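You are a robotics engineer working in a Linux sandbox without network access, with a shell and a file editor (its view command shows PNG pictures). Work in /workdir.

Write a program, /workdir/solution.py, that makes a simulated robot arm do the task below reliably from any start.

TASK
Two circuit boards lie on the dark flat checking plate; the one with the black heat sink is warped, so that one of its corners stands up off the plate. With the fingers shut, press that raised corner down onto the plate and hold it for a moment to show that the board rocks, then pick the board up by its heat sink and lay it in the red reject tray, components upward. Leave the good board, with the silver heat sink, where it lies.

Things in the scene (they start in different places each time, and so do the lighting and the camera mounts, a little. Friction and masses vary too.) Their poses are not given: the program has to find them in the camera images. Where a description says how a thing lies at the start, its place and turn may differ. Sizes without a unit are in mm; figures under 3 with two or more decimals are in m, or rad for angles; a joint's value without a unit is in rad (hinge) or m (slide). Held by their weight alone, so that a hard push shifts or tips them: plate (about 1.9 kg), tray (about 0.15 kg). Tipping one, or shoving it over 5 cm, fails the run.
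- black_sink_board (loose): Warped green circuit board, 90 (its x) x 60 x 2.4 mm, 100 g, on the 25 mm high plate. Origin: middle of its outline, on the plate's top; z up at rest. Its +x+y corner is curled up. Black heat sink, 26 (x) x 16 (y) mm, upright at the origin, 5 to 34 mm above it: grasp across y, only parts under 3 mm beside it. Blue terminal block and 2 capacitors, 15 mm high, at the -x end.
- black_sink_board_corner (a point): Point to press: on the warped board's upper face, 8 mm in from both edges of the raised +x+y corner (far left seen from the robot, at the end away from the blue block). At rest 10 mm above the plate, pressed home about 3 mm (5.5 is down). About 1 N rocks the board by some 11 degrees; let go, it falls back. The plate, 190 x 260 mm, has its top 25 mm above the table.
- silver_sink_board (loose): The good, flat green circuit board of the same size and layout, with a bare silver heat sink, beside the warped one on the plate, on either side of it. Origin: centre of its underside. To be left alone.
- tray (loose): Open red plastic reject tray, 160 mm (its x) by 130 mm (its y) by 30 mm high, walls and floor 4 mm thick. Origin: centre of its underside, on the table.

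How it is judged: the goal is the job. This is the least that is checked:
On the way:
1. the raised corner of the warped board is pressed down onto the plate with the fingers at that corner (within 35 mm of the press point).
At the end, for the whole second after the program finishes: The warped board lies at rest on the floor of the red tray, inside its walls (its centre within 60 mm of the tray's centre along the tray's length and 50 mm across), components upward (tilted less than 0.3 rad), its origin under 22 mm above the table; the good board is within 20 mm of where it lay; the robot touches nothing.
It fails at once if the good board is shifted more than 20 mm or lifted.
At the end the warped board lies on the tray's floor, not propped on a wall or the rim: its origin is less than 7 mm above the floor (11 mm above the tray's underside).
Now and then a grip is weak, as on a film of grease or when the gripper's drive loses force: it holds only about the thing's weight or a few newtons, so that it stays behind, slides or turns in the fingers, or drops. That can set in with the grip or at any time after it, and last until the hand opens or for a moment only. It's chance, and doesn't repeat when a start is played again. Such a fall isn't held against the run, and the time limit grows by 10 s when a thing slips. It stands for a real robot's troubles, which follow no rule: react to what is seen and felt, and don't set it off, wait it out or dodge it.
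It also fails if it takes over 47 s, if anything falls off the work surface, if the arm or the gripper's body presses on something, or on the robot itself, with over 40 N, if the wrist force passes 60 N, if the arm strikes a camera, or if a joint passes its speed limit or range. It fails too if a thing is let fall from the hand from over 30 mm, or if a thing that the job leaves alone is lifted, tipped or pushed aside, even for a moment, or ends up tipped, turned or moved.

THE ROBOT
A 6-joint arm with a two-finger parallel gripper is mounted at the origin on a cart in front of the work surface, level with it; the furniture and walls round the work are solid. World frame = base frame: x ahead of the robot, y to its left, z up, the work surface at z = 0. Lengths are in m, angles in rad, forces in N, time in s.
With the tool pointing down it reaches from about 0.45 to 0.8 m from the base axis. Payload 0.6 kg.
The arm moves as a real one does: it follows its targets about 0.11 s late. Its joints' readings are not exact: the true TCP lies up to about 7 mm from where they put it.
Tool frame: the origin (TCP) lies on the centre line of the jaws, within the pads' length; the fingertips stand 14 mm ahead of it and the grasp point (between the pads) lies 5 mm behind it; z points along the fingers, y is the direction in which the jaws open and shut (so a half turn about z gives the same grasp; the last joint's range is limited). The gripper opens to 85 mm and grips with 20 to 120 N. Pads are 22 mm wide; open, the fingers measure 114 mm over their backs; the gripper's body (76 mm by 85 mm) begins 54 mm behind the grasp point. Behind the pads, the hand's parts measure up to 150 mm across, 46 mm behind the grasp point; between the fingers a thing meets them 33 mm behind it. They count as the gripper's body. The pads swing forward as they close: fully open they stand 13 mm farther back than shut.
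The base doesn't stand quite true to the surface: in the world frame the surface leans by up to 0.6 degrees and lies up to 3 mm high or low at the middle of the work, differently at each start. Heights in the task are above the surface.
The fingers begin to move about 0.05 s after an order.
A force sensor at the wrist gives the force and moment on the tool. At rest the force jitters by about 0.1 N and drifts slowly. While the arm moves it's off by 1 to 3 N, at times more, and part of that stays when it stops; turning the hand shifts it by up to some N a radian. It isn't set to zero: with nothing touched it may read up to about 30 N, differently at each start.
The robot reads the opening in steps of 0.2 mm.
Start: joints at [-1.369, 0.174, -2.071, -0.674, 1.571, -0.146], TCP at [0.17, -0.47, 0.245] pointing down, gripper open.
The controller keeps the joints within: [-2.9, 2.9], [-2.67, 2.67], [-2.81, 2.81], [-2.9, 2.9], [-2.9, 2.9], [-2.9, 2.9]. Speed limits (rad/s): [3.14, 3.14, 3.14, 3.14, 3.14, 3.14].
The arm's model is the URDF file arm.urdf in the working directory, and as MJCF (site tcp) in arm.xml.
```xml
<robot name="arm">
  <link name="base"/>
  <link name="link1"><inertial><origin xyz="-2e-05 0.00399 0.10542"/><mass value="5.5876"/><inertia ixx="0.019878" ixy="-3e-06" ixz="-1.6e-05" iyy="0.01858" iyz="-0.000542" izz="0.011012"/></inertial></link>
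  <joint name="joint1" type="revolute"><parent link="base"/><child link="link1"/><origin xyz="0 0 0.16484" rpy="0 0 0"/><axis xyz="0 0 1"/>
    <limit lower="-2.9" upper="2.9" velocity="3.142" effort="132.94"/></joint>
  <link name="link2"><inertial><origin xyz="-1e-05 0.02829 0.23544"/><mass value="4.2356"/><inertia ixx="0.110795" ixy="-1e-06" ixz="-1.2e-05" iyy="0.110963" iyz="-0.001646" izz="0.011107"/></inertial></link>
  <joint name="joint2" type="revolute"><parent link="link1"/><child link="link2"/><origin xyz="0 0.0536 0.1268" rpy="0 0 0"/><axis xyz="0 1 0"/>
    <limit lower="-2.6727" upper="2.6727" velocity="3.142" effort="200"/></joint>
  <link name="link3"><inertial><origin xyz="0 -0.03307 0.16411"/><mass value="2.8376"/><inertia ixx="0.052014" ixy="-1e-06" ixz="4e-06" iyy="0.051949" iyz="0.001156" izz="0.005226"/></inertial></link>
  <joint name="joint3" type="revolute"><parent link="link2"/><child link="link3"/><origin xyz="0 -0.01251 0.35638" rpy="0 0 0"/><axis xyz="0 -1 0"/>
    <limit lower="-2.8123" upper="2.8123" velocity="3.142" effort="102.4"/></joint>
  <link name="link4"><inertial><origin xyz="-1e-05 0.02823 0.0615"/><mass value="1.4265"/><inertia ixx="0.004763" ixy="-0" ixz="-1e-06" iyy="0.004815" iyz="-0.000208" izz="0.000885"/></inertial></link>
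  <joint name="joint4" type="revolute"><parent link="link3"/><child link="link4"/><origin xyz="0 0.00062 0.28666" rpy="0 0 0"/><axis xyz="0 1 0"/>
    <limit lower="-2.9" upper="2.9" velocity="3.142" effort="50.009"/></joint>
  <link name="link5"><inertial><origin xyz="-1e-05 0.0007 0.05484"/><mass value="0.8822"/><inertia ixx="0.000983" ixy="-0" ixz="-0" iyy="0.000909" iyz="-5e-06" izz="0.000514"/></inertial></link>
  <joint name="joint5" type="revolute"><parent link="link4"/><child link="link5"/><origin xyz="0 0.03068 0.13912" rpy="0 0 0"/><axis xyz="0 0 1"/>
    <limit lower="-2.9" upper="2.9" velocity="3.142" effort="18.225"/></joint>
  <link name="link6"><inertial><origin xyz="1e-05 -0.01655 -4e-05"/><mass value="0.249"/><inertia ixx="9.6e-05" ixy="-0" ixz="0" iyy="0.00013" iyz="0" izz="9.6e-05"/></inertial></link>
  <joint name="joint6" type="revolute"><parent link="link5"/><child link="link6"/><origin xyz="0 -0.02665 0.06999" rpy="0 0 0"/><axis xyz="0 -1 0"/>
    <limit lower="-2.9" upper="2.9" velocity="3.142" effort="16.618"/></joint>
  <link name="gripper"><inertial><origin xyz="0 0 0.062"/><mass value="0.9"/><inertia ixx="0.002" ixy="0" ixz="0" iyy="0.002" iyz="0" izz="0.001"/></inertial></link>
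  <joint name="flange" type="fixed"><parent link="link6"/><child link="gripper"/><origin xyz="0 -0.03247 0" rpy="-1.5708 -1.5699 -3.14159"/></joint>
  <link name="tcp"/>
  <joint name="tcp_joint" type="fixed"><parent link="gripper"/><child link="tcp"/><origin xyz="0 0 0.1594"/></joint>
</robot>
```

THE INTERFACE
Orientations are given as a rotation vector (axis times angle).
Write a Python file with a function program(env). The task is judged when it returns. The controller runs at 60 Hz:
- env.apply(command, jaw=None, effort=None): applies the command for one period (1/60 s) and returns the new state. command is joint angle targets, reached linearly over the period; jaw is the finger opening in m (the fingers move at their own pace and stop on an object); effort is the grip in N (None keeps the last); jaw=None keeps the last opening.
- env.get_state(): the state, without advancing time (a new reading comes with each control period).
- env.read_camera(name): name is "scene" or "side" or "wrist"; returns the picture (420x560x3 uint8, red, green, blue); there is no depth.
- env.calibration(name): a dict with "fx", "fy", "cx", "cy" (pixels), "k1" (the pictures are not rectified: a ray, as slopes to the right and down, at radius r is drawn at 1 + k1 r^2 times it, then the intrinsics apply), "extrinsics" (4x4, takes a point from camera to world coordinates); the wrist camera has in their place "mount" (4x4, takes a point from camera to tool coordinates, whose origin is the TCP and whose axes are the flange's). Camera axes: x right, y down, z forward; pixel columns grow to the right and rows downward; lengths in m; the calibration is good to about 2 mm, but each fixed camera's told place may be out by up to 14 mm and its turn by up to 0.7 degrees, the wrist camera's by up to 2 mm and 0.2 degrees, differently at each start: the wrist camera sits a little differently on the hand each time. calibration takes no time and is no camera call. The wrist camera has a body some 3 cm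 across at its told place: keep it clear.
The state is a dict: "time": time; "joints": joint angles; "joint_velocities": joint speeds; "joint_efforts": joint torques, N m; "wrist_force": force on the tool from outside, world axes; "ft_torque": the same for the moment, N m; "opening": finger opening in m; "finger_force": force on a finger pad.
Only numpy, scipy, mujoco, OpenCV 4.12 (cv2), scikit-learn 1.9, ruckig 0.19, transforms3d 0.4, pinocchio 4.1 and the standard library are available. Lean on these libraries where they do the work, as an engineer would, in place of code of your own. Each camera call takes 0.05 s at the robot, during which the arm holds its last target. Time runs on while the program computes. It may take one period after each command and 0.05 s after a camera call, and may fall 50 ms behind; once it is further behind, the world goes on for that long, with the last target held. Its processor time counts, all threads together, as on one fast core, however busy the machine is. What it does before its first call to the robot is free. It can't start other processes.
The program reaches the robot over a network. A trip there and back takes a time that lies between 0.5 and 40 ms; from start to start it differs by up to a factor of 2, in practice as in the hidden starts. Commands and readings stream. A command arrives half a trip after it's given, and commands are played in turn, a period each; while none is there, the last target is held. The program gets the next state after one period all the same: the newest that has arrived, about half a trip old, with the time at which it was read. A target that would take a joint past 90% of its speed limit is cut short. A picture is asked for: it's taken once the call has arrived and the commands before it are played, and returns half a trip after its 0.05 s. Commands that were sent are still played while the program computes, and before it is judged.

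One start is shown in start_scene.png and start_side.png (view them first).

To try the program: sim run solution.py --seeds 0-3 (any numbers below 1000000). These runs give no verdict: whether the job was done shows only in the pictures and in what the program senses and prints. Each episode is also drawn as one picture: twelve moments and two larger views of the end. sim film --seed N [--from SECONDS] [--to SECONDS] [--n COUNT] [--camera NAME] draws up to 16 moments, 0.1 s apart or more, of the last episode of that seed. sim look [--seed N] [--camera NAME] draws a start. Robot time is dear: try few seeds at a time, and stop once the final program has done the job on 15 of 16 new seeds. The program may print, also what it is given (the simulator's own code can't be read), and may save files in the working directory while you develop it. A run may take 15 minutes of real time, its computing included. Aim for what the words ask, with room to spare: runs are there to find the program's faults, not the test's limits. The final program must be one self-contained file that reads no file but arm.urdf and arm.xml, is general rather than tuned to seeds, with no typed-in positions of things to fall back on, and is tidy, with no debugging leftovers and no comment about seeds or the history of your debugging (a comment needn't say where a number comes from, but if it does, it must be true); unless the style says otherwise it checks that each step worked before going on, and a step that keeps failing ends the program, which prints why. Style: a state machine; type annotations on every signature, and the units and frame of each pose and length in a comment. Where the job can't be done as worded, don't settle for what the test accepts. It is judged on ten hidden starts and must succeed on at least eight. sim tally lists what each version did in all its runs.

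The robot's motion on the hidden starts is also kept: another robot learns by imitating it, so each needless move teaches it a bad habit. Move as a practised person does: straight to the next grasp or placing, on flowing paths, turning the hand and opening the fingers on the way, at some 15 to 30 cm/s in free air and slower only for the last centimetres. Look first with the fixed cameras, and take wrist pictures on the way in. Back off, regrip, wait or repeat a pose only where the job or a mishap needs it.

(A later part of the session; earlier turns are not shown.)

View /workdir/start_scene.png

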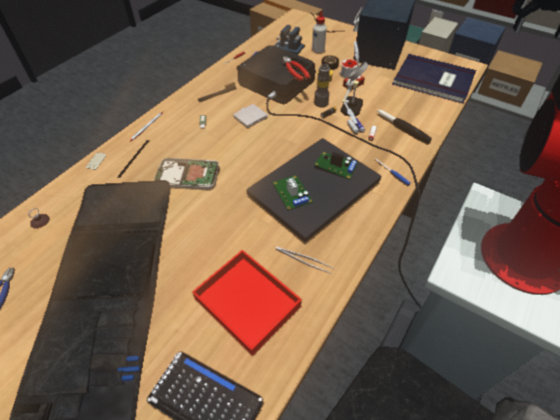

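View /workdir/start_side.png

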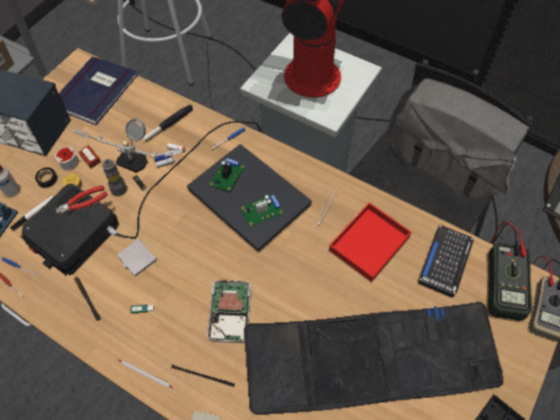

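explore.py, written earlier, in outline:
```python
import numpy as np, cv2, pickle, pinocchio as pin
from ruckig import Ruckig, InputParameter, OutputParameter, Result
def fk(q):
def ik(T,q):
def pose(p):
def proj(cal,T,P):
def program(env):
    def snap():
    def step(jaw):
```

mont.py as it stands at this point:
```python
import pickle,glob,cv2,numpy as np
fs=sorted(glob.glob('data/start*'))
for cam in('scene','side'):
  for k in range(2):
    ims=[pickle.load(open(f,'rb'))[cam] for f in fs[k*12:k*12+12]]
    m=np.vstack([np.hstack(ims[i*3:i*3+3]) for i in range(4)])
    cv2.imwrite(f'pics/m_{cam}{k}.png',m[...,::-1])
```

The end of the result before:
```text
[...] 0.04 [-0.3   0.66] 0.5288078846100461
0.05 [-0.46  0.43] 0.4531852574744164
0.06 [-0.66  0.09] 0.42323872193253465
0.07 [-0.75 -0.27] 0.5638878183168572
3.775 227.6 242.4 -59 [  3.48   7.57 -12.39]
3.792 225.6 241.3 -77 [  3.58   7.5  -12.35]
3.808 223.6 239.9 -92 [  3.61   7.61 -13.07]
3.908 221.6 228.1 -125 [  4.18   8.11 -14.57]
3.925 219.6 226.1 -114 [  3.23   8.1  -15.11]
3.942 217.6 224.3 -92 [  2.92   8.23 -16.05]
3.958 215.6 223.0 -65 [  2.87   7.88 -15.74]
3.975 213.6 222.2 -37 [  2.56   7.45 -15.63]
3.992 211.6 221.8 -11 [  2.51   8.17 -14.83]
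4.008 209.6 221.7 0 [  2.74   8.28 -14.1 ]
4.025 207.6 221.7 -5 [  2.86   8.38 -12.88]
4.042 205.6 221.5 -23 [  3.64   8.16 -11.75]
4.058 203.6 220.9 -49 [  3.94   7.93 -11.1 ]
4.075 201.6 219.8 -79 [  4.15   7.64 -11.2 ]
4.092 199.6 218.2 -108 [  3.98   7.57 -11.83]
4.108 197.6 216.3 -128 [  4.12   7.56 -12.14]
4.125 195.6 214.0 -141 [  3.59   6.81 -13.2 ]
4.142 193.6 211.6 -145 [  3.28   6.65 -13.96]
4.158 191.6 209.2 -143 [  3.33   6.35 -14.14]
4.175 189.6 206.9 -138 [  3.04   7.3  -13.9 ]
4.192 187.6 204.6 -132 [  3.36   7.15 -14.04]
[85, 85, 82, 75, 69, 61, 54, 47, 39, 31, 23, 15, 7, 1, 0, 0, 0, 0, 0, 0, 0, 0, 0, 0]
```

```bash
cd /workdir; cat > solution.py <<'E'
"""Rock the warped circuit board by its raised corner, then lay it in the reject tray.

Units: m, rad, s and N; picture coordinates in px.
Frames: world (the arm's base, z up), tool (at the TCP, z along the fingers, y along the jaws'
travel) and board (under the middle of its outline, +x away from the blue block, z up).
A "pose" is a 4x4 matrix that takes points from a thing's frame to the world frame.
A "hand" is the tool's place as (x, y, z, lean about x, lean about y, yaw) in the world frame;
with all three angles zero the tool points down and its x axis is the world's.
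"""
from collections import Counter, deque
from dataclasses import dataclass
from enum import Enum, auto
from itertools import permutations
from typing import Any, Callable

import cv2
import numpy as np
import pinocchio as pin
from ruckig import InputParameter, Ruckig, Trajectory
from scipy.interpolate import CubicHermiteSpline
from scipy.optimize import least_squares

Array = np.ndarray

# Scene. Lengths in m.
PLATE_TOP = 0.025                                # above the table
TRAY_SIZE = np.array([0.160, 0.130])             # outside, tray frame
TRAY_HEIGHT = 0.030                              # above the table
TRAY_WALL = 0.004                                # thickness of walls and floor
BOARD_SIZE = np.array([0.090, 0.060])            # board frame
SINK_TOP = 0.034                                 # board z
BLOCK_TOP = 0.015                                # board z of the blue block and capacitors
PRESS_POINT = np.array([0.037, 0.022, 0.010])    # board frame, at rest
PRESSED_HEIGHT = 0.003                           # press point above the plate, pressed home
GRASP_POINT = np.array([0.0, 0.0, 0.023])        # where the TCP goes, board frame
# Board frame: four gold rings, then five orange parts, measured in wrist pictures.
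MARKS = np.array([[40, 25, 10.6], [40, -25, 2.4], [-40, -25, 2.4], [-40, 25, 2.4],
                  [6.4, 22, 3], [-7.3, 22, 3], [-20.7, 22, 3], [12, -24, 3], [0, -24, 3]]) / 1000

# Robot.
PERIOD = 1 / 60                                  # s
EXPOSURE_AGE = 0.055                             # s from a picture to the state that follows it
JOINT_LIMITS = np.array([2.9, 2.67, 2.81, 2.9, 2.9, 2.9]) - 0.05  # rad, with a margin
DOWN = np.diag([1.0, -1.0, -1.0])                # tool axes in the world frame, pointing down
FINGERTIP = 0.014                                # m, tool z
JAW_OPEN = 0.044                                 # m between the pads, round the heat sink
JAW_HOLDING = (0.011, 0.022)                     # m between the pads with the heat sink gripped
GRIP = 30.0                                      # N

# Motion.
FAST, NEAR, CREEP = 0.28, 0.16, 0.014            # m/s: free air, short reaches, feeling for contact
ACCELERATION, JERK = 0.9, 6.0                    # m/s^2, m/s^3
TURN_RADIUS = 0.2                                # m of travel that take as long as a turn of 1 rad
VIEW_POINT = np.array([-0.030, 0.0, 0.140])      # TCP, board frame: the fingers hide none of it
MAX_LEAN = 0.4                                   # rad, of the hand when picking up a propped board
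TOUCH_FORCE, HOLD_FORCE, BUMP_FORCE = 3.5, 5.0, 14.0  # N
HOLD_TIME = 0.8                                  # s
MAX_MISHAPS = 3                                  # in any one step


# ---------------------------------------------------------------- geometry

def make_pose(rotation: Array, position: Array) -> Array:
    """Pose from a 3x3 rotation and a position (m)."""
    pose = np.eye(4)
    pose[:3, :3], pose[:3, 3] = rotation, position
    return pose


def rotation_of(angles: Array) -> Array:
    """3x3 rotation from (lean about world x, lean about world y, yaw), rad."""
    return pin.exp3(np.array([angles[0], angles[1], 0.0])) @ pin.rpy.rpyToMatrix(0, 0, angles[2])


def angles_of(rotation: Array) -> Array:
    """The inverse of rotation_of."""
    lean = np.cross([0.0, 0.0, 1.0], rotation[:, 2])
    lean *= tilt_of(rotation) / max(np.linalg.norm(lean), 1e-9)
    level = pin.exp3(-lean) @ rotation
    return np.array([lean[0], lean[1], np.arctan2(level[1, 0], level[0, 0])])


def tilt_of(pose: Array) -> float:
    """Angle (rad) between a frame's z axis and the vertical."""
    return float(np.arccos(np.clip(pose[2, 2], -1, 1)))


def yaw_of(pose: Array) -> float:
    """Turn (rad) of a frame about the world's z axis."""
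    return float(angles_of(pose[:3, :3])[2])


def level_pose(position: Array, yaw: float) -> Array:
    """Pose of a level thing at a position (m, world), turned by yaw (rad)."""
    return make_pose(rotation_of(np.array([0.0, 0.0, yaw])), position)


def transform(pose: Array, points: Array) -> Array:
    """Points (m) taken from a pose's own frame to its parent frame."""
    return points @ pose[:3, :3].T + pose[:3, 3]


def nearest_turn(yaw: float, reference: float, step: float) -> float:
    """The angle yaw + k * step that is nearest to the reference; all in rad."""
    return yaw + step * round((reference - yaw) / step)


# ---------------------------------------------------------------- vision

@dataclass
class Picture:
    """An RGB picture with the camera that took it."""
    rgb: Array
    calibration: dict[str, Any]
    pose: Array  # camera to world

    def project(self, points: Array) -> Array:
        """Pixels at which world points (m) are drawn."""
        cal = self.calibration
        local = (points - self.pose[:3, 3]) @ self.pose[:3, :3]
        slopes = local[..., :2] / local[..., 2:]
        slopes = slopes * (1 + cal["k1"] * (slopes ** 2).sum(-1, keepdims=True))
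        return slopes * [cal["fx"], cal["fy"]] + [cal["cx"], cal["cy"]]

    def slopes(self, pixels: Array) -> Array:
        """The rays through pixels, as slopes to the right and down in the camera frame."""
        cal = self.calibration
        matrix = np.array([[cal["fx"], 0, cal["cx"]], [0, cal["fy"], cal["cy"]], [0, 0, 1]])
        distortion = np.array([cal["k1"], 0, 0, 0])
        return cv2.undistortPoints(pixels.reshape(-1, 1, 2).copy(), matrix, distortion)[:, 0]

    def colours(self, points: Array) -> Array:
        """RGB seen at a 2-D grid of world points (m); black outside the picture."""
        pixels = self.project(points).astype(np.float32)
        return cv2.remap(self.rgb, pixels, None, cv2.INTER_LINEAR).astype(np.float32)


def grid(xs: Array, ys: Array, z: float) -> Array:
    """A level grid of points (m)."""
    return np.stack(np.meshgrid(xs, ys, [z], indexing="ij"), -1)[:, :, 0]


def bench_grid(z: float) -> Array:
    """World points (m) covering the bench within the arm's reach, at height z."""
    return grid(np.arange(0.22, 0.86, 0.0025), np.arange(-0.6, 0.72, 0.0025), z)


def find_rectangles(mask: Array, points: Array, size: Array, slack: float) -> list[Array]:
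    """Poses (x along the length) of the blobs in a mask over a grid of world points that have
    the given size (m) to within slack (m); the one that fills its outline best comes first."""
    closed = cv2.morphologyEx(mask.astype(np.uint8), cv2.MORPH_CLOSE, np.ones((3, 3), np.uint8))
    found = []
    for contour in cv2.findContours(closed, cv2.RETR_EXTERNAL, cv2.CHAIN_APPROX_SIMPLE)[0]:
        outline = points[contour[:, 0, 1], contour[:, 0, 0], :2].astype(np.float32) * 1000  # mm
        centre, sides, degrees = cv2.minAreaRect(outline)
        if np.abs(np.sort(sides)[::-1] / 1000 - size).max() < slack:
            yaw = np.radians(degrees + (90 if sides[0] < sides[1] else 0))
            pose = level_pose(np.r_[np.array(centre) / 1000, points[0, 0, 2]], yaw)
            found.append((cv2.contourArea(outline) / np.prod(sides), pose))
    return [pose for _, pose in sorted(found, key=lambda entry: -entry[0])]


def is_blue(colours: Array) -> Array:
    """Mask of the terminal block's colour."""
    red, green, blue = np.moveaxis(colours, -1, 0)
    return (blue - red > 0.35 * blue + 8) & (blue > 1.1 * green)


def sink_brightness(picture: Picture, board: Array) -> float:
    """Grey level (0 to 255) of the heat sink of a board at the given pose."""
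    section = grid(np.linspace(-0.009, 0.009, 7), np.linspace(-0.004, 0.004, 3), 0.8 * SINK_TOP)
    return float(picture.colours(transform(board, section)).mean())


def sight_boards(picture: Picture) -> list[Array]:
    """Rough poses of the boards in a fixed camera's picture, darkest heat sink first."""
    points = bench_grid(PLATE_TOP)
    colours = picture.colours(points)
    red, green, blue = np.moveaxis(colours, -1, 0)
    mask = (green - np.maximum(red, blue) > 0.12 * green + 3) | is_blue(colours)
    block = grid(np.linspace(-0.046, -0.028, 10), np.linspace(-0.02, 0.02, 15), BLOCK_TOP / 2)
    boards = []
    for pose in find_rectangles(mask, points, BOARD_SIZE, 0.015):
        ways = [pose, pose @ level_pose(np.zeros(3), np.pi)]
        blueness = [is_blue(picture.colours(transform(way, block))).mean() for way in ways]
        if max(blueness) > 0.08:
            boards.append(ways[int(np.argmax(blueness))])
    return sorted(boards, key=lambda board: sink_brightness(picture, board))


def sight_tray(picture: Picture) -> Array | None:
    """Rough pose of the tray in a fixed camera's picture."""
    points = bench_grid(TRAY_HEIGHT / 2)
    red, green, blue = np.moveaxis(picture.colours(points), -1, 0)
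    mask = red > 1.9 * np.maximum(green, blue) + 10
    trays = find_rectangles(mask, points, TRAY_SIZE + 0.015, 0.025)
    return level_pose(trays[0][:3, 3] * [1, 1, 0], yaw_of(trays[0])) if trays else None


def mean_pose(poses: list[Array], symmetry: float) -> Array:
    """Mean of level poses of a thing that looks the same after a turn by symmetry (rad)."""
    yaws = [nearest_turn(yaw_of(pose), yaw_of(poses[0]), symmetry) for pose in poses]
    return level_pose(np.mean(poses, axis=0)[:3, 3], float(np.mean(yaws)))


def find_spots(picture: Picture) -> tuple[Array, Array]:
    """Centres (px) and areas (px^2) of the small gold or orange spots that lie on green."""
    red, green, blue = cv2.split(picture.rgb.astype(np.float32))
    total = red + green + blue + 20
    warmth = (red - blue) / total
    is_green = (green - np.maximum(red, blue)) / total > 0.08
    contrast = cv2.morphologyEx(warmth, cv2.MORPH_TOPHAT, np.ones((27, 27), np.uint8))
    mask = ((contrast > 0.1) & (warmth > 0.05)).astype(np.uint8)
    spots = []
    for contour in cv2.findContours(mask, cv2.RETR_EXTERNAL, cv2.CHAIN_APPROX_SIMPLE)[0]:
        left, top, width, height = cv2.boundingRect(contour)
        around = is_green[max(top - 4, 0):top + height + 4, max(left - 4, 0):left + width + 4]
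        if width * height >= 6 and max(width, height) <= 28 and around.mean() > 0.15:
            moments = cv2.moments(cv2.convexHull(contour))
            if area := moments["m00"]:
                spots.append((moments["m10"] / area, moments["m01"] / area, area))
    table = np.array(spots).reshape(-1, 3)
    return table[:, :2], table[:, 2]


def guess_boards(picture: Picture, spots: Array, areas: Array, near: Array,
                 reach: float) -> list[Array]:
    """Board poses, within reach (m) of the world point near, that put two neighbouring rings and
    one more mark exactly on spots."""
    slopes = picture.slopes(spots)
    rays = np.c_[slopes, np.ones(len(spots))] @ picture.pose[:3, :3].T
    depths = (near[2] - picture.pose[2, 3]) / rays[:, 2]                 # m, camera z
    places = (picture.pose[:3, 3] + rays * depths[:, None]) @ [1, 1j, 0]  # m, world x + iy
    marks = MARKS @ [1, 1j, 0]                                           # m, board x + iy
    ring_sized = areas * (depths / picture.calibration["fx"]) ** 2 > 15e-6  # m^2
    rings = np.flatnonzero(ring_sized & (abs(places - near @ [1, 1j, 0]) < reach + 0.05))
    guesses = []
    for a, b in permutations(rings, 2):
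        for i, j in ((0, 1), (1, 2), (2, 3), (3, 0)):
            turn = (places[b] - places[a]) / (marks[j] - marks[i])
            if not 0.75 < abs(turn) < 1.3:
                continue
            misses = abs((places[a] + turn * (marks - marks[i]))[:, None] - places)
            off_line = abs(((marks - marks[i]) / (marks[j] - marks[i])).imag) > 0.3
            for k, c in np.argwhere((misses < 0.018) & off_line[:, None]):
                _, turns, shifts = cv2.solveP3P(MARKS[[i, j, k]], slopes[[a, b, c]], np.eye(3),
                                                None, cv2.SOLVEPNP_AP3P)
                guesses += [picture.pose @ make_pose(cv2.Rodrigues(r)[0], t[:, 0])
                            for r, t in zip(turns, shifts)]
    return [pose for pose in guesses if pose[2, 2] > 0.6 and abs(pose[2, 3] - near[2]) < 0.05
            and np.linalg.norm(pose[:2, 3] - near[:2]) < reach]


def fit_board(picture: Picture, guess: Array, marks: Array, pixels: Array) -> Array:
    """Board pose that draws marks (m, board frame) at pixels; a nearly level one is levelled."""
    def misses(values: Array, levelling: float) -> Array:
        drawn = picture.project(marks @ rotation_of(values[3:]).T + values[:3])
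        return np.r_[(drawn - pixels).ravel(), levelling * values[3:5]]

    values = np.r_[guess[:3, 3], angles_of(guess[:3, :3])]
    values = least_squares(misses, values, args=(2.0,), loss="soft_l1", f_scale=0.5, max_nfev=12).x
    if np.hypot(*values[3:5]) < 0.1:
        values[3:5] = 0
        values = least_squares(misses, values, args=(300.0,), loss="soft_l1", f_scale=0.5,
                               max_nfev=12).x
    return make_pose(rotation_of(values[3:]), values[:3])


def locate_board(picture: Picture, near: Array, reach: float) -> Array | None:
    """Pose of the black-sink board, sought in a wrist picture within reach (m) of the world
    point near."""
    spots, areas = find_spots(picture)
    guesses = guess_boards(picture, spots, areas, near, reach) if len(spots) >= 5 else []
    if not guesses:
        return None
    drawn = picture.project(np.array([transform(pose, MARKS) for pose in guesses]))
    misses = np.linalg.norm(drawn[:, :, None] - spots, axis=-1)  # px: guess, mark, spot
    agreement = np.clip(1 - (misses.min(axis=2) / 3) ** 2, 0, 1)
    for best in np.argsort(-agreement.sum(axis=1)):
        seen = agreement[best] > 0
        if seen.sum() >= 5 and sink_brightness(picture, guesses[best]) < 85:
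            return fit_board(picture, guesses[best], MARKS[seen],
                             spots[misses[best].argmin(axis=1)[seen]])
    return None


# ---------------------------------------------------------------- motion

class Mishap(Exception):
    """A step did not go as planned."""


class Stroke:
    """A straight, jerk-limited change of the hand. Strokes that overlap in time add up to a
    flowing path."""

    def __init__(self, change: Array, speed: float) -> None:
        """change: difference of two hands; speed in m/s."""
        self.change = change
        self.length = max(np.linalg.norm(change[:3]), TURN_RADIUS * np.linalg.norm(change[3:]),
                          1e-6)  # m
        self.time = 0.0          # s since it began
        self.left = self.length  # m still to go
        order = InputParameter(1)
        order.target_position = [self.length]
        order.max_velocity, order.max_acceleration, order.max_jerk = [speed], [ACCELERATION], [JERK]
        self.profile = Trajectory(1)
        Ruckig(1).calculate(order, self.profile)

    def advance(self) -> Array:
        """Go on for one period; returns the part of the change that is still to come."""
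        self.time = min(self.time + PERIOD, self.profile.duration)
        self.left = self.length - self.profile.at_time(self.time)[0][0]
        return self.change * self.left / self.length


class Arm:
    """Streams strokes to the robot and keeps its latest readings."""

    def __init__(self, env: Any) -> None:
        self.model = pin.buildModelFromUrdf("arm.urdf")
        self.data = self.model.createData()
        self.tcp = self.model.getFrameId("tcp")
        self.env = env
        self.state = env.get_state()
        self.joints = np.array(self.state["joints"])     # rad, as commanded
        self.hand = self.sensed_hand()                   # as commanded
        self.goal = self.hand.copy()                     # hand once all strokes are done
        self.strokes: list[Stroke] = []
        self.jaw: float | None = None                    # m, as commanded
        self.forces = deque([self.state["wrist_force"]], maxlen=8)  # N, world, latest last
        self.force_zero = np.array(self.state["wrist_force"])       # N, world
        self.holding = False                             # whether to watch the grip

    def tool_pose(self, joints: Array) -> Array:
        """Pose of the tool at the given joint angles (rad)."""
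        pin.framesForwardKinematics(self.model, self.data, joints)
        return self.data.oMf[self.tcp].homogeneous.copy()

    def sensed_hand(self) -> Array:
        """The hand according to the joints' readings."""
        pose = self.tool_pose(np.array(self.state["joints"]))
        return np.r_[pose[:3, 3], angles_of(pose[:3, :3] @ DOWN)]

    def solve(self, hand: Array) -> Array:
        """Joint angles (rad) for a hand that is close to the last one commanded."""
        joints, rotation = self.joints.copy(), rotation_of(hand[3:]) @ DOWN
        for _ in range(3):
            pose = self.tool_pose(joints)
            error = np.r_[hand[:3] - pose[:3, 3], pin.log3(rotation @ pose[:3, :3].T)]
            jacobian = pin.computeFrameJacobian(self.model, self.data, joints, self.tcp,
                                                pin.LOCAL_WORLD_ALIGNED)
            joints += np.linalg.solve(jacobian, error)
        if (abs(joints) > JOINT_LIMITS).any() or abs(joints - self.joints).max() > 2.5 * PERIOD:
            raise Mishap("the place is out of the arm's reach")
        return joints

    def force(self) -> Array:
        """Force on the tool (N, world) since it was last zeroed."""
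        return (self.forces[-1] + self.forces[-2]) / 2 - self.force_zero

    def zero_force(self) -> None:
        """Take the last few readings as those of a tool that touches nothing."""
        self.force_zero = np.mean(self.forces, axis=0)

    def grips_sink(self) -> bool:
        """Whether the fingers stand as far apart as the heat sink is thick."""
        return JAW_HOLDING[0] < self.state["opening"] < JAW_HOLDING[1]

    def step(self, guarded: bool = True) -> None:
        """Play one period. If guarded, a bump or the loss of the board is a mishap."""
        hand = self.goal - sum(stroke.advance() for stroke in self.strokes)
        self.strokes = [stroke for stroke in self.strokes if stroke.time < stroke.profile.duration]
        self.joints, self.hand = self.solve(hand), hand
        self.state = self.env.apply(self.joints, self.jaw, GRIP)
        self.forces.append(self.state["wrist_force"])
        if guarded and np.linalg.norm(self.force()) > BUMP_FORCE:
            raise Mishap("the hand bumped into something")
        if self.holding and self.state["opening"] < JAW_HOLDING[0]:
            self.holding = False
            raise Mishap("the board slipped out of the fingers")

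    def start(self, goal: Array, speed: float) -> Stroke:
        """Begin a stroke (speed in m/s) that makes the given hand the goal."""
        self.strokes.append(Stroke(goal - self.goal, speed))
        self.goal = goal.copy()
        return self.strokes[-1]

    def start_across(self, goal: Array, speed: float) -> Stroke:
        """Begin a stroke (speed in m/s) to the given hand that leaves the height alone."""
        return self.start(np.r_[goal[:2], self.goal[2], goal[3:]], speed)

    def start_height(self, z: float, speed: float) -> Stroke:
        """Begin a vertical stroke (speed in m/s) to TCP height z (m, world)."""
        return self.start(np.r_[self.goal[:2], z, self.goal[3:]], speed)

    def run(self, stroke: Stroke, left: float = 1e-6, guarded: bool = True) -> None:
        """Play until the stroke has no more than left (m) to go."""
        while stroke.left > left:
            self.step(guarded)

    def wait(self, seconds: float, done: Callable[[], bool] = lambda: False) -> bool:
        """Play until done, for the given time at most; returns whether it is done."""
        for _ in range(round(seconds / PERIOD)):
            if done():
                break
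            self.step()
        return done()

    def halt(self) -> None:
        """Drop all strokes and stay at the hand last commanded."""
        self.strokes, self.goal = [], self.hand.copy()

    def brake(self) -> None:
        """Drop all strokes and come to rest smoothly."""
        before = self.hand
        after = self.goal - sum(stroke.advance() for stroke in self.strokes)
        self.strokes = []
        for share in np.linspace(1, 0, 8):
            self.goal = self.hand + share * (after - before)
            self.step(guarded=False)

    def touch_down(self, z: float, margin: float) -> bool:
        """Descend to a contact expected at TCP height z (m, world), slowly from margin (m) above
        it to as far below it; returns whether something firm was met."""
        descent = self.start_height(min(z + margin, self.goal[2]), NEAR)
        self.run(descent, 0.002)
        creep = self.start_height(z - margin, CREEP)
        self.run(descent)
        while creep.left > 1e-6 and self.force()[2] < TOUCH_FORCE:
            self.step()
        touched = bool(self.force()[2] >= TOUCH_FORCE)
        self.halt()
        return touched

    def photograph(self, camera: str) -> Picture:
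        """Take a picture; the wrist camera's pose is that at the moment of exposure."""
        calibration, before = self.env.calibration(camera), self.state
        rgb = self.env.read_camera(camera)
        self.state = self.env.get_state()
        if camera != "wrist":
            return Picture(rgb, calibration, np.array(calibration["extrinsics"]))
        path = CubicHermiteSpline(*([before[key], self.state[key]]
                                    for key in ("time", "joints", "joint_velocities")))
        joints = path(max(self.state["time"] - EXPOSURE_AGE, before["time"]))
        return Picture(rgb, calibration, self.tool_pose(joints) @ np.array(calibration["mount"]))


# ---------------------------------------------------------------- the job

class Step(Enum):
    SURVEY = auto()
    APPROACH = auto()
    PRESS = auto()
    REACH = auto()
    GRASP = auto()
    CARRY = auto()
    PLACE = auto()
    INSPECT = auto()
    SEARCH = auto()
    DONE = auto()


class Job:
    """The state machine: each step is a method that returns the next step or raises Mishap."""

    def __init__(self, env: Any) -> None:
        self.arm = Arm(env)
        self.board = np.eye(4)        # pose of the warped board, as last known
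        self.good_board = np.eye(4)   # pose
        self.tray = np.eye(4)         # pose
        self.table_z = 0.0            # m, world
        self.rocked = False

    def run(self) -> None:
        """Go through the steps until the job is done or one of them keeps failing."""
        step, mishaps = Step.SURVEY, Counter[Step]()
        while step is not Step.DONE:
            try:
                step = getattr(self, step.name.lower())()
            except Mishap as mishap:
                print(f"{self.arm.state['time']:.1f} s, {step.name}: {mishap}")
                mishaps[step] += 1
                if mishaps[step] >= MAX_MISHAPS:
                    print(f"Giving up: {step.name} failed {MAX_MISHAPS} times, last because {mishap}.")
                    return
                step = self.recover(step)
        print("Done: the warped board was rocked and lies in the reject tray.")

    def recover(self, failed: Step) -> Step:
        """The step that follows a mishap."""
        self.arm.brake()
        if failed is Step.SURVEY:
            return Step.SURVEY
        return Step.CARRY if self.arm.holding else Step.SEARCH

    def hand_at(self, point: Array) -> Array:
        """The hand that is squared up with the board and has its TCP at point (m, board frame)."""
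        angles = angles_of(self.board[:3, :3])
        angles[:2] *= min(1.0, MAX_LEAN / max(tilt_of(self.board), 1e-9))
        position = transform(self.board, point)
        angles[2] = nearest_turn(angles[2], np.arctan2(position[1], position[0]), np.pi)
        return np.r_[position, angles]

    def survey(self) -> Step:
        """Find both boards and the tray with the fixed cameras."""
        pictures = [self.arm.photograph(camera) for camera in ("side", "scene")]
        views = [(boards, tray) for picture in pictures
                 if len(boards := sight_boards(picture)) == 2
                 and (tray := sight_tray(picture)) is not None]
        if not views:
            raise Mishap("no fixed camera shows two boards and the tray")
        views = [view for view in views
                 if np.linalg.norm(view[0][0][:3, 3] - views[0][0][0][:3, 3]) < 0.06]
        self.board = mean_pose([boards[0] for boards, _ in views], 2 * np.pi)
        self.good_board = mean_pose([boards[1] for boards, _ in views], 2 * np.pi)
        self.tray = mean_pose([tray for _, tray in views], np.pi)
        return Step.APPROACH

    def approach(self) -> Step:
        """Fly in with the fingers shutting and fix the board with the wrist camera on the way."""
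        arm = self.arm
        arm.jaw = 0.0
        view = self.hand_at(VIEW_POINT)
        across = arm.start_across(view, FAST)
        arm.run(across, 0.16)
        arm.run(arm.start_height(view[2], NEAR), 0.003)
        board = locate_board(arm.photograph("wrist"), self.board[:3, 3], 0.045)
        if board is None:
            raise Mishap("the wrist camera does not show the warped board")
        error = board[:3, 3] - self.board[:3, 3]  # m, world: shared by all that was surveyed
        self.good_board[:3, 3] += error
        self.tray[:3, 3] += error
        self.board = board
        return Step.PRESS

    def press(self) -> Step:
        """Press the raised corner onto the plate with the shut fingers and hold it there."""
        arm = self.arm
        arm.jaw = 0.0
        corner = self.hand_at(PRESS_POINT)
        home = self.board[2, 3] + PRESSED_HEIGHT + FINGERTIP  # m, world z of the TCP
        arm.zero_force()
        arm.start_across(corner, NEAR)
        if not arm.touch_down(home, 0.013):
            raise Mishap("the fingers met nothing at the corner")
        for _ in range(round(HOLD_TIME / PERIOD)):
            arm.goal[2] += np.clip(0.0006 * (arm.force()[2] - HOLD_FORCE), -CREEP, CREEP) * PERIOD
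            arm.step(guarded=False)
        arm.photograph("wrist")
        print("press", (arm.sensed_hand()[2] - home) * 1000, arm.force())
        self.rocked = True
        return Step.REACH

    def reach(self) -> Step:
        """Arc over the heat sink with the fingers opening, look again and go down round it."""
        arm = self.arm
        over = self.hand_at(np.array([0.0, 0.0, SINK_TOP + FINGERTIP + 0.014]))
        rise = arm.start_height(over[2], NEAR)
        arm.run(rise, max(rise.length - 0.012, 1e-6), guarded=False)
        arm.jaw = JAW_OPEN
        arm.run(rise, 0.022)
        arm.run(arm.start_across(over, NEAR), 0.001)
        board = locate_board(arm.photograph("wrist"), self.board[:3, 3], 0.03)
        if board is None:
            raise Mishap("the board is no longer where it was seen")
        print("moved", (board - self.board)[:3, 3] * 1000, angles_of(board[:3, :3]) - angles_of(self.board[:3, :3]))
        self.board = board
        arm.run(arm.start(self.hand_at(GRASP_POINT), NEAR))
        return Step.GRASP

    def grasp(self) -> Step:
        """Shut the fingers on the heat sink."""
        arm = self.arm
        arm.jaw = 0.0
        if not arm.wait(1.0, lambda: arm.grips_sink() and arm.state["finger_force"] > 0.5 * GRIP):
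            raise Mishap("the fingers got no firm hold on the heat sink")
        arm.photograph("wrist")
        arm.holding = True
        return Step.CARRY

    def carry(self) -> Step:
        """Lift the board clear and swing it over the tray, turning it to lie lengthwise."""
        arm = self.arm
        yaw = nearest_turn(yaw_of(self.tray), np.arctan2(self.tray[1, 3], self.tray[0, 3]), np.pi)
        over = np.r_[self.tray[:3, 3], 0.0, 0.0, yaw]
        way = np.linspace(arm.hand[:2], over[:2], 50)  # m, world
        passes_sink = np.linalg.norm(way - self.good_board[:2, 3], axis=1).min() < 0.085
        clear = self.good_board[2, 3] + (SINK_TOP if passes_sink else BLOCK_TOP) + 0.02
        arm.run(arm.start_height(clear + GRASP_POINT[2], NEAR), 0.015)
        arm.run(arm.start_across(over, FAST), 0.025)
        return Step.PLACE

    def place(self) -> Step:
        """Lower the board until it touches the tray's floor, and let go."""
        arm = self.arm
        floor = self.tray[2, 3] + TRAY_WALL + GRASP_POINT[2]  # m, world z of the TCP
        touched = arm.touch_down(floor, 0.008)
        print("place", touched, (arm.sensed_hand()[2] - floor) * 1000, arm.force())
        arm.photograph("wrist")
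        arm.holding = False
        arm.jaw = JAW_OPEN
        arm.wait(0.6, lambda: arm.state["opening"] > 0.03)
        return Step.INSPECT

    def inspect(self) -> Step:
        """Rise from the tray and see that the board lies flat in it."""
        arm = self.arm
        arm.run(arm.start_height(self.tray[2, 3] + 0.1, NEAR))
        board = locate_board(arm.photograph("wrist"), self.tray[:3, 3], 0.1)
        print("end", None if board is None else (np.linalg.inv(self.tray) @ board).round(4))
        return Step.DONE

    def search(self) -> Step:
        return Step.DONE


def program(env: Any) -> None:
    """Do the job on the given robot."""
    Job(env).run()
E
cat > mkdev.py <<'E'
import sys
s=open('solution.py').read()+'''

import pickle as _p, traceback as _tb, time as _t
class _Rec:
    def __init__(s,env): s.e=env;s.log=[];s.pics=[];s.job=None
    def __getattr__(s,k): return getattr(s.e,k)
    def apply(s,q,jaw=None,effort=None):
        INJECT
        r=s.e.apply(q,jaw,effort);s.log.append((np.array(q),jaw,r));return r
def program(env):
    np.set_printoptions(precision=3,suppress=True)
    r=_Rec(env);j=Job(r);r.job=j;ph=j.arm.photograph;marks=[];r.step=None
    def photo(c):
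        p=ph(c);r.pics.append(dict(cam=c,rgb=p.rgb,cal=p.calibration,pose=p.pose,t=j.arm.state['time'],board=j.board.copy(),step=r.step));return p
    j.arm.photograph=photo
    def wrap(n,f):
        def g():
            r.step=n;marks.append((n,round(j.arm.state['time'],2)));return f()
        return g
    for st in Step:
        n=st.name.lower()
        if hasattr(j,n): setattr(j,n,wrap(n,getattr(j,n)))
    try: j.run()
    except Exception: print(_tb.format_exc())
    print(' '.join('%s@%s'%m for m in marks))
    k='%06d'%int(abs(env.calibration('scene')['extrinsics'][0,3])*1e6);print('log',k)
    _p.dump(dict(log=r.log,pics=r.pics,marks=marks,tray=j.tray,good=j.good_board),open('/workdir/data/run_%s.pkl'%k,'wb'))
'''.replace('INJECT',sys.argv[1] if len(sys.argv)>1 else 'pass')
open('dev.py','w').write(s)
E
cat > t1.py <<'E'
from solution import *
import pickle,glob,time
np.set_printoptions(precision=3,suppress=True,linewidth=170)
for f in sorted(glob.glob('data/start*')):
    d=pickle.load(open(f,'rb'));o=[]
    for c in('side','scene'):
        p=Picture(d[c],d['cal_'+c],d['cal_'+c]['extrinsics']);t=time.time();B=sight_boards(p);T=sight_tray(p);t=time.time()-t
        print(f[-10:-4],c[:4],[(b[:2,3],round(yaw_of(b),2),round(sink_brightness(p,b))) for b in B],None if T is None else (T[:2,3]-B[0][:2,3],round(nearest_turn(yaw_of(T),0,np.pi),2)),round(t,3))
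for f in sorted(glob.glob('data/ex_*')):
    d=pickle.load(open(f,'rb'));A=Arm.__new__(Arm);from explore import fk
    for i in(0,3,4,5,6):
        p=d['pics'][i];P=Picture(p['im'],d['cal'],fk(p['s1']['joints'])@d['cal']['mount']);t=time.time()
        b=locate_board(P,np.r_[d['c'],.025],.2);t=time.time()-t
        print(i,None if b is None else (b[:3,3]*1000,angles_of(b[:3,:3]),round(sink_brightness(P,b))),round(t,3))
E
python t1.py | sed 's/array//g'
```

```text
137325 side [(([0.58 , 0.081]), -0.46, 41), (([0.502, 0.001]), -0.18, 142)] (([-0.214,  0.201]), -0.06) 0.027
137325 scen [(([0.571, 0.076]), -0.49, 19), (([0.491, 0.002]), -0.17, 165)] (([-0.207,  0.2  ]), -0.07) 0.022
138880 side [(([0.501, 0.152]), -0.61, 50)] (([-0.038,  0.206]), 0.13) 0.023
138880 scen [(([0.494, 0.162]), -0.64, 36), (([0.511, 0.051]), 0.29, 163)] (([-0.035,  0.204]), 0.14) 0.022
140543 side [(([0.502, 0.085]), -0.0, 41), (([ 0.459, -0.037]), -0.06, 169)] (([-0.153,  0.223]), 0.13) 0.022
140543 scen [(([0.494, 0.09 ]), -0.0, 31), (([ 0.444, -0.028]), -0.06, 150)] (([-0.144,  0.222]), 0.12) 0.019
142929 side [(([0.505, 0.083]), -0.32, 51), (([ 0.519, -0.029]), 0.13, 168)] (([-0.126,  0.322]), -0.14) 0.022
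142929 scen [(([0.487, 0.088]), -0.28, 16), (([ 0.499, -0.023]), 0.15, 157)] (([-0.125,  0.321]), -0.14) 0.023
143172 side [(([0.463, 0.07 ]), -0.38, 42), (([0.514, 0.175]), 0.12, 187)] (([-0.043,  0.346]), 0.2) 0.023
143172 scen [(([0.453, 0.062]), -0.38, 24), (([0.504, 0.169]), 0.1, 207)] (([-0.043,  0.353]), 0.19) 0.02
148778 side [(([0.542, 0.183]), -0.44, 41), (([0.48 , 0.071]), -0.46, 176)] (([-0.114,  0.231]), -0.1) 0.022
148778 scen [(([0.546, 0.191]), -0.43, 32), (([0.48, 0.08]), -0.43, 207)] (([-0.113,  0.233]), -0.12) 0.023
Traceback (most recent call last):
  File "/workdir/t1.py", line 8, in <module>
    print(f[-10:-4],c[:4],[(b[:2,3],round(yaw_of(b),2),round(sink_brightness(p,b))) for b in B],None if T is None else (T[:2,3]-B[0][:2,3],round(nearest_turn(yaw_of(T),0,np.pi),2)),round(t,3))
                                                                                                                                ~^^^
IndexError: list index out of range
```

```bash
cd /workdir; cat > t2.py <<'E'
from solution import *
import pickle,glob,time
for f in sorted(glob.glob('data/start*')):
    d=pickle.load(open(f,'rb'));o=[]
    for c in('side','scene'):
        p=Picture(d[c],d['cal_'+c],d['cal_'+c]['extrinsics'])
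        points = bench_grid(PLATE_TOP);colours = p.colours(points);red, green, blue = np.moveaxis(colours, -1, 0)
        mask = (green - np.maximum(red, blue) > 0.12 * green + 3) | is_blue(colours)
        block = grid(np.linspace(-0.046, -0.028, 10), np.linspace(-0.02, 0.02, 15), BLOCK_TOP / 2)
        for pose in find_rectangles(mask, points, BOARD_SIZE, 0.015):
            v=[]
            for w in (pose, pose @ level_pose(np.zeros(3), np.pi)):
                k=p.colours(transform(w,block));v.append(((k[...,2]-k[...,1])/(k.sum(-1)+20)).mean())
            o.append('%s %.2f: %.3f %.3f'%(c[:2],pose[0,3],max(v),min(v)))
    print(' | '.join(o))
E
python t2.py
```

```text
si 0.58: 0.044 -0.157 | si 0.50: 0.055 -0.158 | si 0.71: -0.067 -0.071 | sc 0.57: 0.094 -0.120 | sc 0.49: 0.123 -0.107 | sc 0.68: -0.077 -0.078
si 0.52: 0.031 -0.131 | si 0.50: 0.029 -0.128 | sc 0.49: 0.060 -0.098 | sc 0.51: 0.049 -0.130
si 0.50: 0.070 -0.167 | si 0.46: 0.062 -0.161 | si 0.72: -0.060 -0.066 | sc 0.49: 0.075 -0.133 | sc 0.44: 0.063 -0.132 | sc 0.69: -0.081 -0.088
si 0.50: 0.061 -0.113 | si 0.52: 0.077 -0.118 | sc 0.50: 0.150 -0.148 | sc 0.49: 0.123 -0.135 | sc 0.69: -0.066 -0.083
si 0.46: 0.065 -0.122 | si 0.51: 0.074 -0.139 | si 0.73: -0.056 -0.060 | sc 0.45: 0.070 -0.147 | sc 0.50: 0.113 -0.159 | sc 0.71: -0.068 -0.082
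si 0.54: 0.047 -0.150 | si 0.48: 0.047 -0.140 | si 0.71: -0.068 -0.078 | sc 0.55: 0.068 -0.131 | sc 0.48: 0.101 -0.096 | sc 0.69: -0.071 -0.088
si 0.50: 0.049 -0.125 | si 0.57: 0.016 -0.107 | sc 0.51: 0.075 -0.116 | sc 0.57: 0.087 -0.050
si 0.54: 0.082 -0.159 | si 0.48: 0.069 -0.157 | si 0.74: -0.054 -0.066 | sc 0.45: 0.088 -0.167 | sc 0.51: 0.090 -0.153
si 0.47: 0.026 -0.143 | si 0.47: 0.020 -0.140 | sc 0.49: 0.046 -0.140 | sc 0.49: 0.041 -0.138 | sc 0.72: -0.081 -0.094
si 0.51: 0.041 -0.136 | si 0.52: 0.047 -0.133 | sc 0.50: 0.072 -0.158 | sc 0.51: 0.081 -0.124 | sc 0.30: 0.167 0.127 | sc 0.69: -0.070 -0.080
si 0.49: 0.053 -0.150 | si 0.51: 0.046 -0.140 | si 0.72: -0.058 -0.063 | sc 0.51: 0.057 -0.171 | sc 0.50: 0.067 -0.158 | sc 0.70: -0.073 -0.089
si 0.54: 0.013 -0.134 | si 0.49: 0.045 -0.149 | si 0.73: -0.061 -0.064 | sc 0.47: 0.101 -0.128 | sc 0.52: 0.053 -0.103 | sc 0.69: -0.077 -0.087
si 0.53: 0.056 -0.164 | si 0.56: 0.048 -0.174 | si 0.73: -0.067 -0.071 | sc 0.52: 0.087 -0.205 | sc 0.54: 0.103 -0.205 | sc 0.69: -0.078 -0.085
si 0.49: 0.069 -0.151 | si 0.45: 0.065 -0.153 | si 0.71: -0.055 -0.064 | sc 0.45: 0.095 -0.117 | sc 0.49: 0.081 -0.147 | sc 0.69: -0.068 -0.077
si 0.54: 0.054 -0.142 | si 0.58: 0.053 -0.114 | si 0.73: -0.062 -0.068 | sc 0.53: 0.069 -0.135 | sc 0.57: 0.069 -0.132 | sc 0.70: -0.074 -0.079
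si 0.55: 0.065 -0.160 | si 0.49: 0.044 -0.154 | si 0.71: -0.062 -0.063 | sc 0.57: 0.067 -0.175 | sc 0.51: 0.099 -0.094 | sc 0.71: -0.074 -0.084
si 0.57: 0.056 -0.154 | si 0.55: 0.038 -0.147 | si 0.72: -0.061 -0.067 | sc 0.57: 0.065 -0.115 | sc 0.54: 0.087 -0.063 | sc 0.70: -0.074 -0.083
si 0.56: 0.053 -0.155 | si 0.54: 0.056 -0.139 | si 0.71: -0.056 -0.063 | sc 0.57: 0.077 -0.141 | sc 0.55: 0.121 -0.136 | sc 0.70: -0.070 -0.079
si 0.47: 0.066 -0.162 | si 0.45: 0.055 -0.163 | si 0.72: -0.059 -0.065 | sc 0.46: 0.097 -0.160 | sc 0.47: 0.049 -0.164
si 0.46: 0.047 -0.170 | si 0.45: 0.039 -0.169 | si 0.71: -0.072 -0.076 | sc 0.49: 0.063 -0.157 | sc 0.48: 0.110 -0.120 | sc 0.71: -0.079 -0.092
si 0.56: 0.045 -0.155 | si 0.57: 0.035 -0.162 | si 0.72: -0.070 -0.072 | sc 0.57: 0.091 -0.143 | sc 0.58: 0.083 -0.146 | sc 0.32: 0.177 0.134 | sc 0.71: -0.082 -0.091
si 0.46: 0.041 -0.143 | si 0.48: 0.040 -0.134 | si 0.70: -0.073 -0.074 | sc 0.46: 0.070 -0.148 | sc 0.49: 0.071 -0.132 | sc 0.70: -0.078 -0.092
si 0.52: 0.078 -0.160 | si 0.54: 0.079 -0.157 | si 0.72: -0.053 -0.058 | sc 0.55: 0.058 -0.157 | sc 0.53: 0.043 -0.156 | sc 0.72: -0.066 -0.078
si 0.49: 0.067 -0.167 | si 0.51: 0.062 -0.172 | si 0.72: -0.068 -0.071 | sc 0.50: 0.073 -0.157 | sc 0.52: 0.078 -0.156 | sc 0.70: -0.084 -0.091
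```

```bash
cd /workdir; python - <<'E'
s=open('solution.py').read()
a=s.index('def is_blue');b=s.index('def sink_brightness')
s=s[:a]+'''def block_blueness(picture: Picture, board: Array) -> float:
    """How much bluer than green (-1 to 1) the place of a board's terminal block looks."""
    block = grid(np.linspace(-0.046, -0.028, 10), np.linspace(-0.02, 0.02, 15), BLOCK_TOP / 2)
    red, green, blue = cv2.split(picture.colours(transform(board, block)))
    return float(np.mean((blue - green) / (red + green + blue + 20)))


'''+s[b:]
a=s.index('    colours = picture.colours(points)\n');b=s.index('    return sorted(boards')
s=s[:a]+'''    red, green, blue = cv2.split(picture.colours(points))
    is_green = green - np.maximum(red, blue) > 0.12 * green + 3
    is_blue = (blue - red > 0.35 * blue + 8) & (blue > 1.1 * green)
    boards = []
    for pose in find_rectangles(is_green | is_blue, points, BOARD_SIZE, 0.015):
        turned = pose @ level_pose(np.zeros(3), np.pi)
        contrast = block_blueness(picture, pose) - block_blueness(picture, turned)
        if abs(contrast) > 0.08:
            boards.append(pose if contrast > 0 else turned)
'''+s[b:]
s=s.replace("np.moveaxis(picture.colours(points), -1, 0)","cv2.split(picture.colours(points))")
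open('solution.py','w').write(s)
E
python t1.py | sed 's/array//g'
```

```text
137325 side [(([0.58 , 0.081]), -0.46, 41), (([0.502, 0.001]), -0.18, 142)] (([-0.214,  0.201]), -0.06) 0.025
137325 scen [(([0.571, 0.076]), -0.49, 19), (([0.491, 0.002]), -0.17, 165)] (([-0.207,  0.2  ]), -0.07) 0.019
138880 side [(([0.501, 0.152]), -0.61, 50), (([0.52 , 0.037]), 0.28, 148)] (([-0.038,  0.206]), 0.13) 0.019
138880 scen [(([0.494, 0.162]), -0.64, 36), (([0.511, 0.051]), 0.29, 163)] (([-0.035,  0.204]), 0.14) 0.019
140543 side [(([0.502, 0.085]), -0.0, 41), (([ 0.459, -0.037]), -0.06, 169)] (([-0.153,  0.223]), 0.13) 0.021
140543 scen [(([0.494, 0.09 ]), -0.0, 31), (([ 0.444, -0.028]), -0.06, 150)] (([-0.144,  0.222]), 0.12) 0.02
142929 side [(([0.505, 0.083]), -0.32, 51), (([ 0.519, -0.029]), 0.13, 168)] (([-0.126,  0.322]), -0.14) 0.019
142929 scen [(([0.487, 0.088]), -0.28, 16), (([ 0.499, -0.023]), 0.15, 157)] (([-0.125,  0.321]), -0.14) 0.019
143172 side [(([0.463, 0.07 ]), -0.38, 42), (([0.514, 0.175]), 0.12, 187)] (([-0.043,  0.346]), 0.2) 0.02
143172 scen [(([0.453, 0.062]), -0.38, 24), (([0.504, 0.169]), 0.1, 207)] (([-0.043,  0.353]), 0.19) 0.018
148778 side [(([0.542, 0.183]), -0.44, 41), (([0.48 , 0.071]), -0.46, 176)] (([-0.114,  0.231]), -0.1) 0.018
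148778 scen [(([0.546, 0.191]), -0.43, 32), (([0.48, 0.08]), -0.43, 207)] (([-0.113,  0.233]), -0.12) 0.019
151089 side [(([ 0.501, -0.014]), 0.0, 57), (([0.567, 0.085]), -0.68, 168)] (([-0.012,  0.454]), 0.14) 0.017
151089 scen [(([ 0.506, -0.029]), -0.12, 37), (([0.571, 0.071]), -0.67, 194)] (([-0.003,  0.457]), 0.13) 0.018
151335 side [(([0.544, 0.03 ]), 0.32, 34), (([0.481, 0.147]), 0.34, 175)] (([-0.132,  0.322]), -0.17) 0.018
151335 scen [(([0.509, 0.037]), 0.32, 20), (([0.447, 0.152]), 0.33, 170)] (([-0.125,  0.316]), -0.18) 0.018
151901 side [(([0.467, 0.088]), -0.22, 53), (([0.466, 0.18 ]), 0.0, 173)] (([-0.036,  0.322]), -0.06) 0.02
151901 scen [(([0.494, 0.094]), -0.24, 37), (([0.491, 0.189]), -0.0, 200)] (([-0.039,  0.325]), -0.06) 0.021
155928 side [(([0.524, 0.06 ]), -0.14, 51), (([0.509, 0.164]), 0.35, 173)] (([-0.096,  0.339]), 0.17) 0.019
155928 scen [(([0.512, 0.052]), -0.22, 21), (([0.497, 0.158]), 0.33, 182)] (([-0.091,  0.345]), 0.17) 0.02
157936 side [(([ 0.494, -0.033]), 0.06, 36), (([0.514, 0.105]), 0.46, 150)] (([-0.106,  0.415]), -0.14) 0.02
157936 scen [(([ 0.497, -0.028]), 0.1, 20), (([0.515, 0.109]), 0.49, 150)] (([-0.112,  0.413]), -0.13) 0.019
158647 side [(([0.541, 0.064]), -0.83, 32), (([ 0.492, -0.049]), -0.24, 150)] (([-0.161,  0.296]), 0.02) 0.019
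158647 scen [(([0.521, 0.071]), -0.79, 16), (([ 0.468, -0.039]), -0.24, 163)] (([-0.161,  0.296]), 0.0) 0.02
159751 side [(([0.526, 0.214]), 0.91, 32), (([0.556, 0.092]), 0.88, 147)] (([-0.075,  0.189]), 0.14) 0.019
159751 scen [(([0.515, 0.239]), 0.85, 23), (([0.542, 0.119]), 0.86, 162)] (([-0.073,  0.187]), 0.14) 0.019
159878 side [(([0.491, 0.092]), -0.0, 33), (([0.448, 0.194]), -0.21, 173)] (([-0.002,  0.332]), 0.1) 0.02
159878 scen [(([0.491, 0.079]), -0.0, 36), (([0.449, 0.181]), -0.22, 190)] (([0.007, 0.334]), 0.09) 0.02
159970 side [(([0.539, 0.192]), 0.07, 52), (([0.583, 0.104]), 0.32, 156)] (([-0.083,  0.192]), 0.09) 0.019
159970 scen [(([0.527, 0.211]), -0.0, 38), (([0.571, 0.124]), 0.3, 167)] (([-0.082,  0.194]), 0.09) 0.019
160258 side [(([0.545, 0.072]), 0.21, 40), (([ 0.486, -0.017]), -0.49, 159)] (([-0.098,  0.322]), -0.03) 0.022
160258 scen [(([0.57 , 0.056]), 0.2, 20), (([ 0.507, -0.033]), -0.5, 165)] (([-0.103,  0.329]), -0.03) 0.022
161420 side [(([0.57 , 0.071]), -0.24, 35), (([ 0.547, -0.049]), -0.56, 160)] (([-0.065,  0.344]), 0.03) 0.02
161420 scen [(([0.569, 0.06 ]), -0.29, 33), (([ 0.543, -0.055]), -0.49, 164)] (([-0.061,  0.342]), 0.0) 0.02
164313 side [(([0.559, 0.112]), 0.06, 43), (([ 0.539, -0.005]), 0.0, 183)] (([-0.081,  0.307]), 0.06) 0.019
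164313 scen [(([0.572, 0.111]), 0.0, 18), (([ 0.55 , -0.005]), 0.05, 172)] (([-0.079,  0.308]), 0.05) 0.019
170090 side [(([0.467, 0.035]), 0.21, 32), (([ 0.451, -0.059]), 0.0, 174)] (([-0.058,  0.371]), -0.15) 0.02
170090 scen [(([0.474, 0.035]), 0.24, 29), (([ 0.456, -0.061]), -0.0, 165)] (([-0.057,  0.371]), -0.16) 0.019
170367 side [(([0.462, 0.096]), -0.27, 31), (([ 0.453, -0.018]), -0.34, 148)] (([-0.035,  0.215]), 0.05) 0.018
170367 scen [(([0.489, 0.113]), -0.29, 21), (([ 0.477, -0.001]), -0.34, 180)] (([-0.037,  0.215]), 0.05) 0.018
170604 side [(([ 0.572, -0.014]), -0.22, 36), (([0.562, 0.095]), -0.0, 158)] (([-0.163,  0.388]), -0.17) 0.018
170604 scen [(([ 0.584, -0.018]), -0.21, 18), (([0.574, 0.092]), 0.0, 169)] (([-0.162,  0.39 ]), -0.18) 0.019
174459 side [(([ 0.482, -0.002]), -0.32, 44), (([0.455, 0.12 ]), -0.0, 141)] (([-0.092,  0.344]), -0.15) 0.018
174459 scen [(([ 0.487, -0.008]), -0.36, 34), (([0.458, 0.119]), 0.0, 174)] (([-0.092,  0.351]), -0.15) 0.019
184395 side [(([0.517, 0.068]), 0.37, 33), (([0.542, 0.202]), 0.34, 160)] (([-0.002,  0.35 ]), -0.08) 0.02
184395 scen [(([0.53 , 0.053]), 0.41, 38), (([0.553, 0.19 ]), 0.34, 185)] (([-0.005,  0.354]), -0.06) 0.019
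184965 side [(([0.494, 0.076]), 0.04, 34), (([ 0.507, -0.016]), 0.27, 155)] (([-0.098,  0.314]), -0.04) 0.018
184965 scen [(([0.502, 0.085]), 0.0, 23), (([ 0.515, -0.003]), 0.32, 168)] (([-0.098,  0.31 ]), -0.03) 0.018
0 (([504.134,  82.915,  31.53 ]), ([-0.   , -0.   ,  0.043]), 26) 0.028
3 (([503.585,  82.92 ,  30.973]), ([0.   , 0.   , 0.047]), 21) 0.015
4 (([503.276,  82.975,  30.159]), ([-0.   , -0.   ,  0.041]), 25) 0.013
5 (([458.124, 184.85 ,  28.3  ]), ([-0.066,  0.128, -0.231]), 52) 0.009
6 (([503.494,  83.33 ,  31.015]), ([-0.   , -0.   ,  0.045]), 29) 0.024
0 (([497.698, -36.484,  26.805]), ([-0.   , -0.   ,  0.115]), 34) 0.026
3 (([497.402, -36.091,  27.069]), ([-0.   , -0.   ,  0.118]), 69) 0.017
4 None 0.009
5 None 0.009
6 (([497.153, -35.811,  26.279]), ([-0.   , -0.   ,  0.118]), 29) 0.023
0 (([503.001,  77.061,  29.032]), ([-0.   , -0.   ,  0.068]), 39) 0.056
3 (([502.746,  77.615,  29.587]), ([-0.   , -0.   ,  0.069]), 60) 0.019
4 None 0.011
5 None 0.008
6 (([502.431,  77.906,  29.091]), ([-0.  , -0.  ,  0.07]), 44) 0.03
0 (([525.494,   6.601,  26.905]), ([-0.   , -0.   ,  0.325]), 29) 0.042
3 None 0.009
4 None 0.004
5 None 0.004
6 (([524.689,   7.773,  26.891]), ([ 0.   , -0.   ,  0.326]), 23) 0.014
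```

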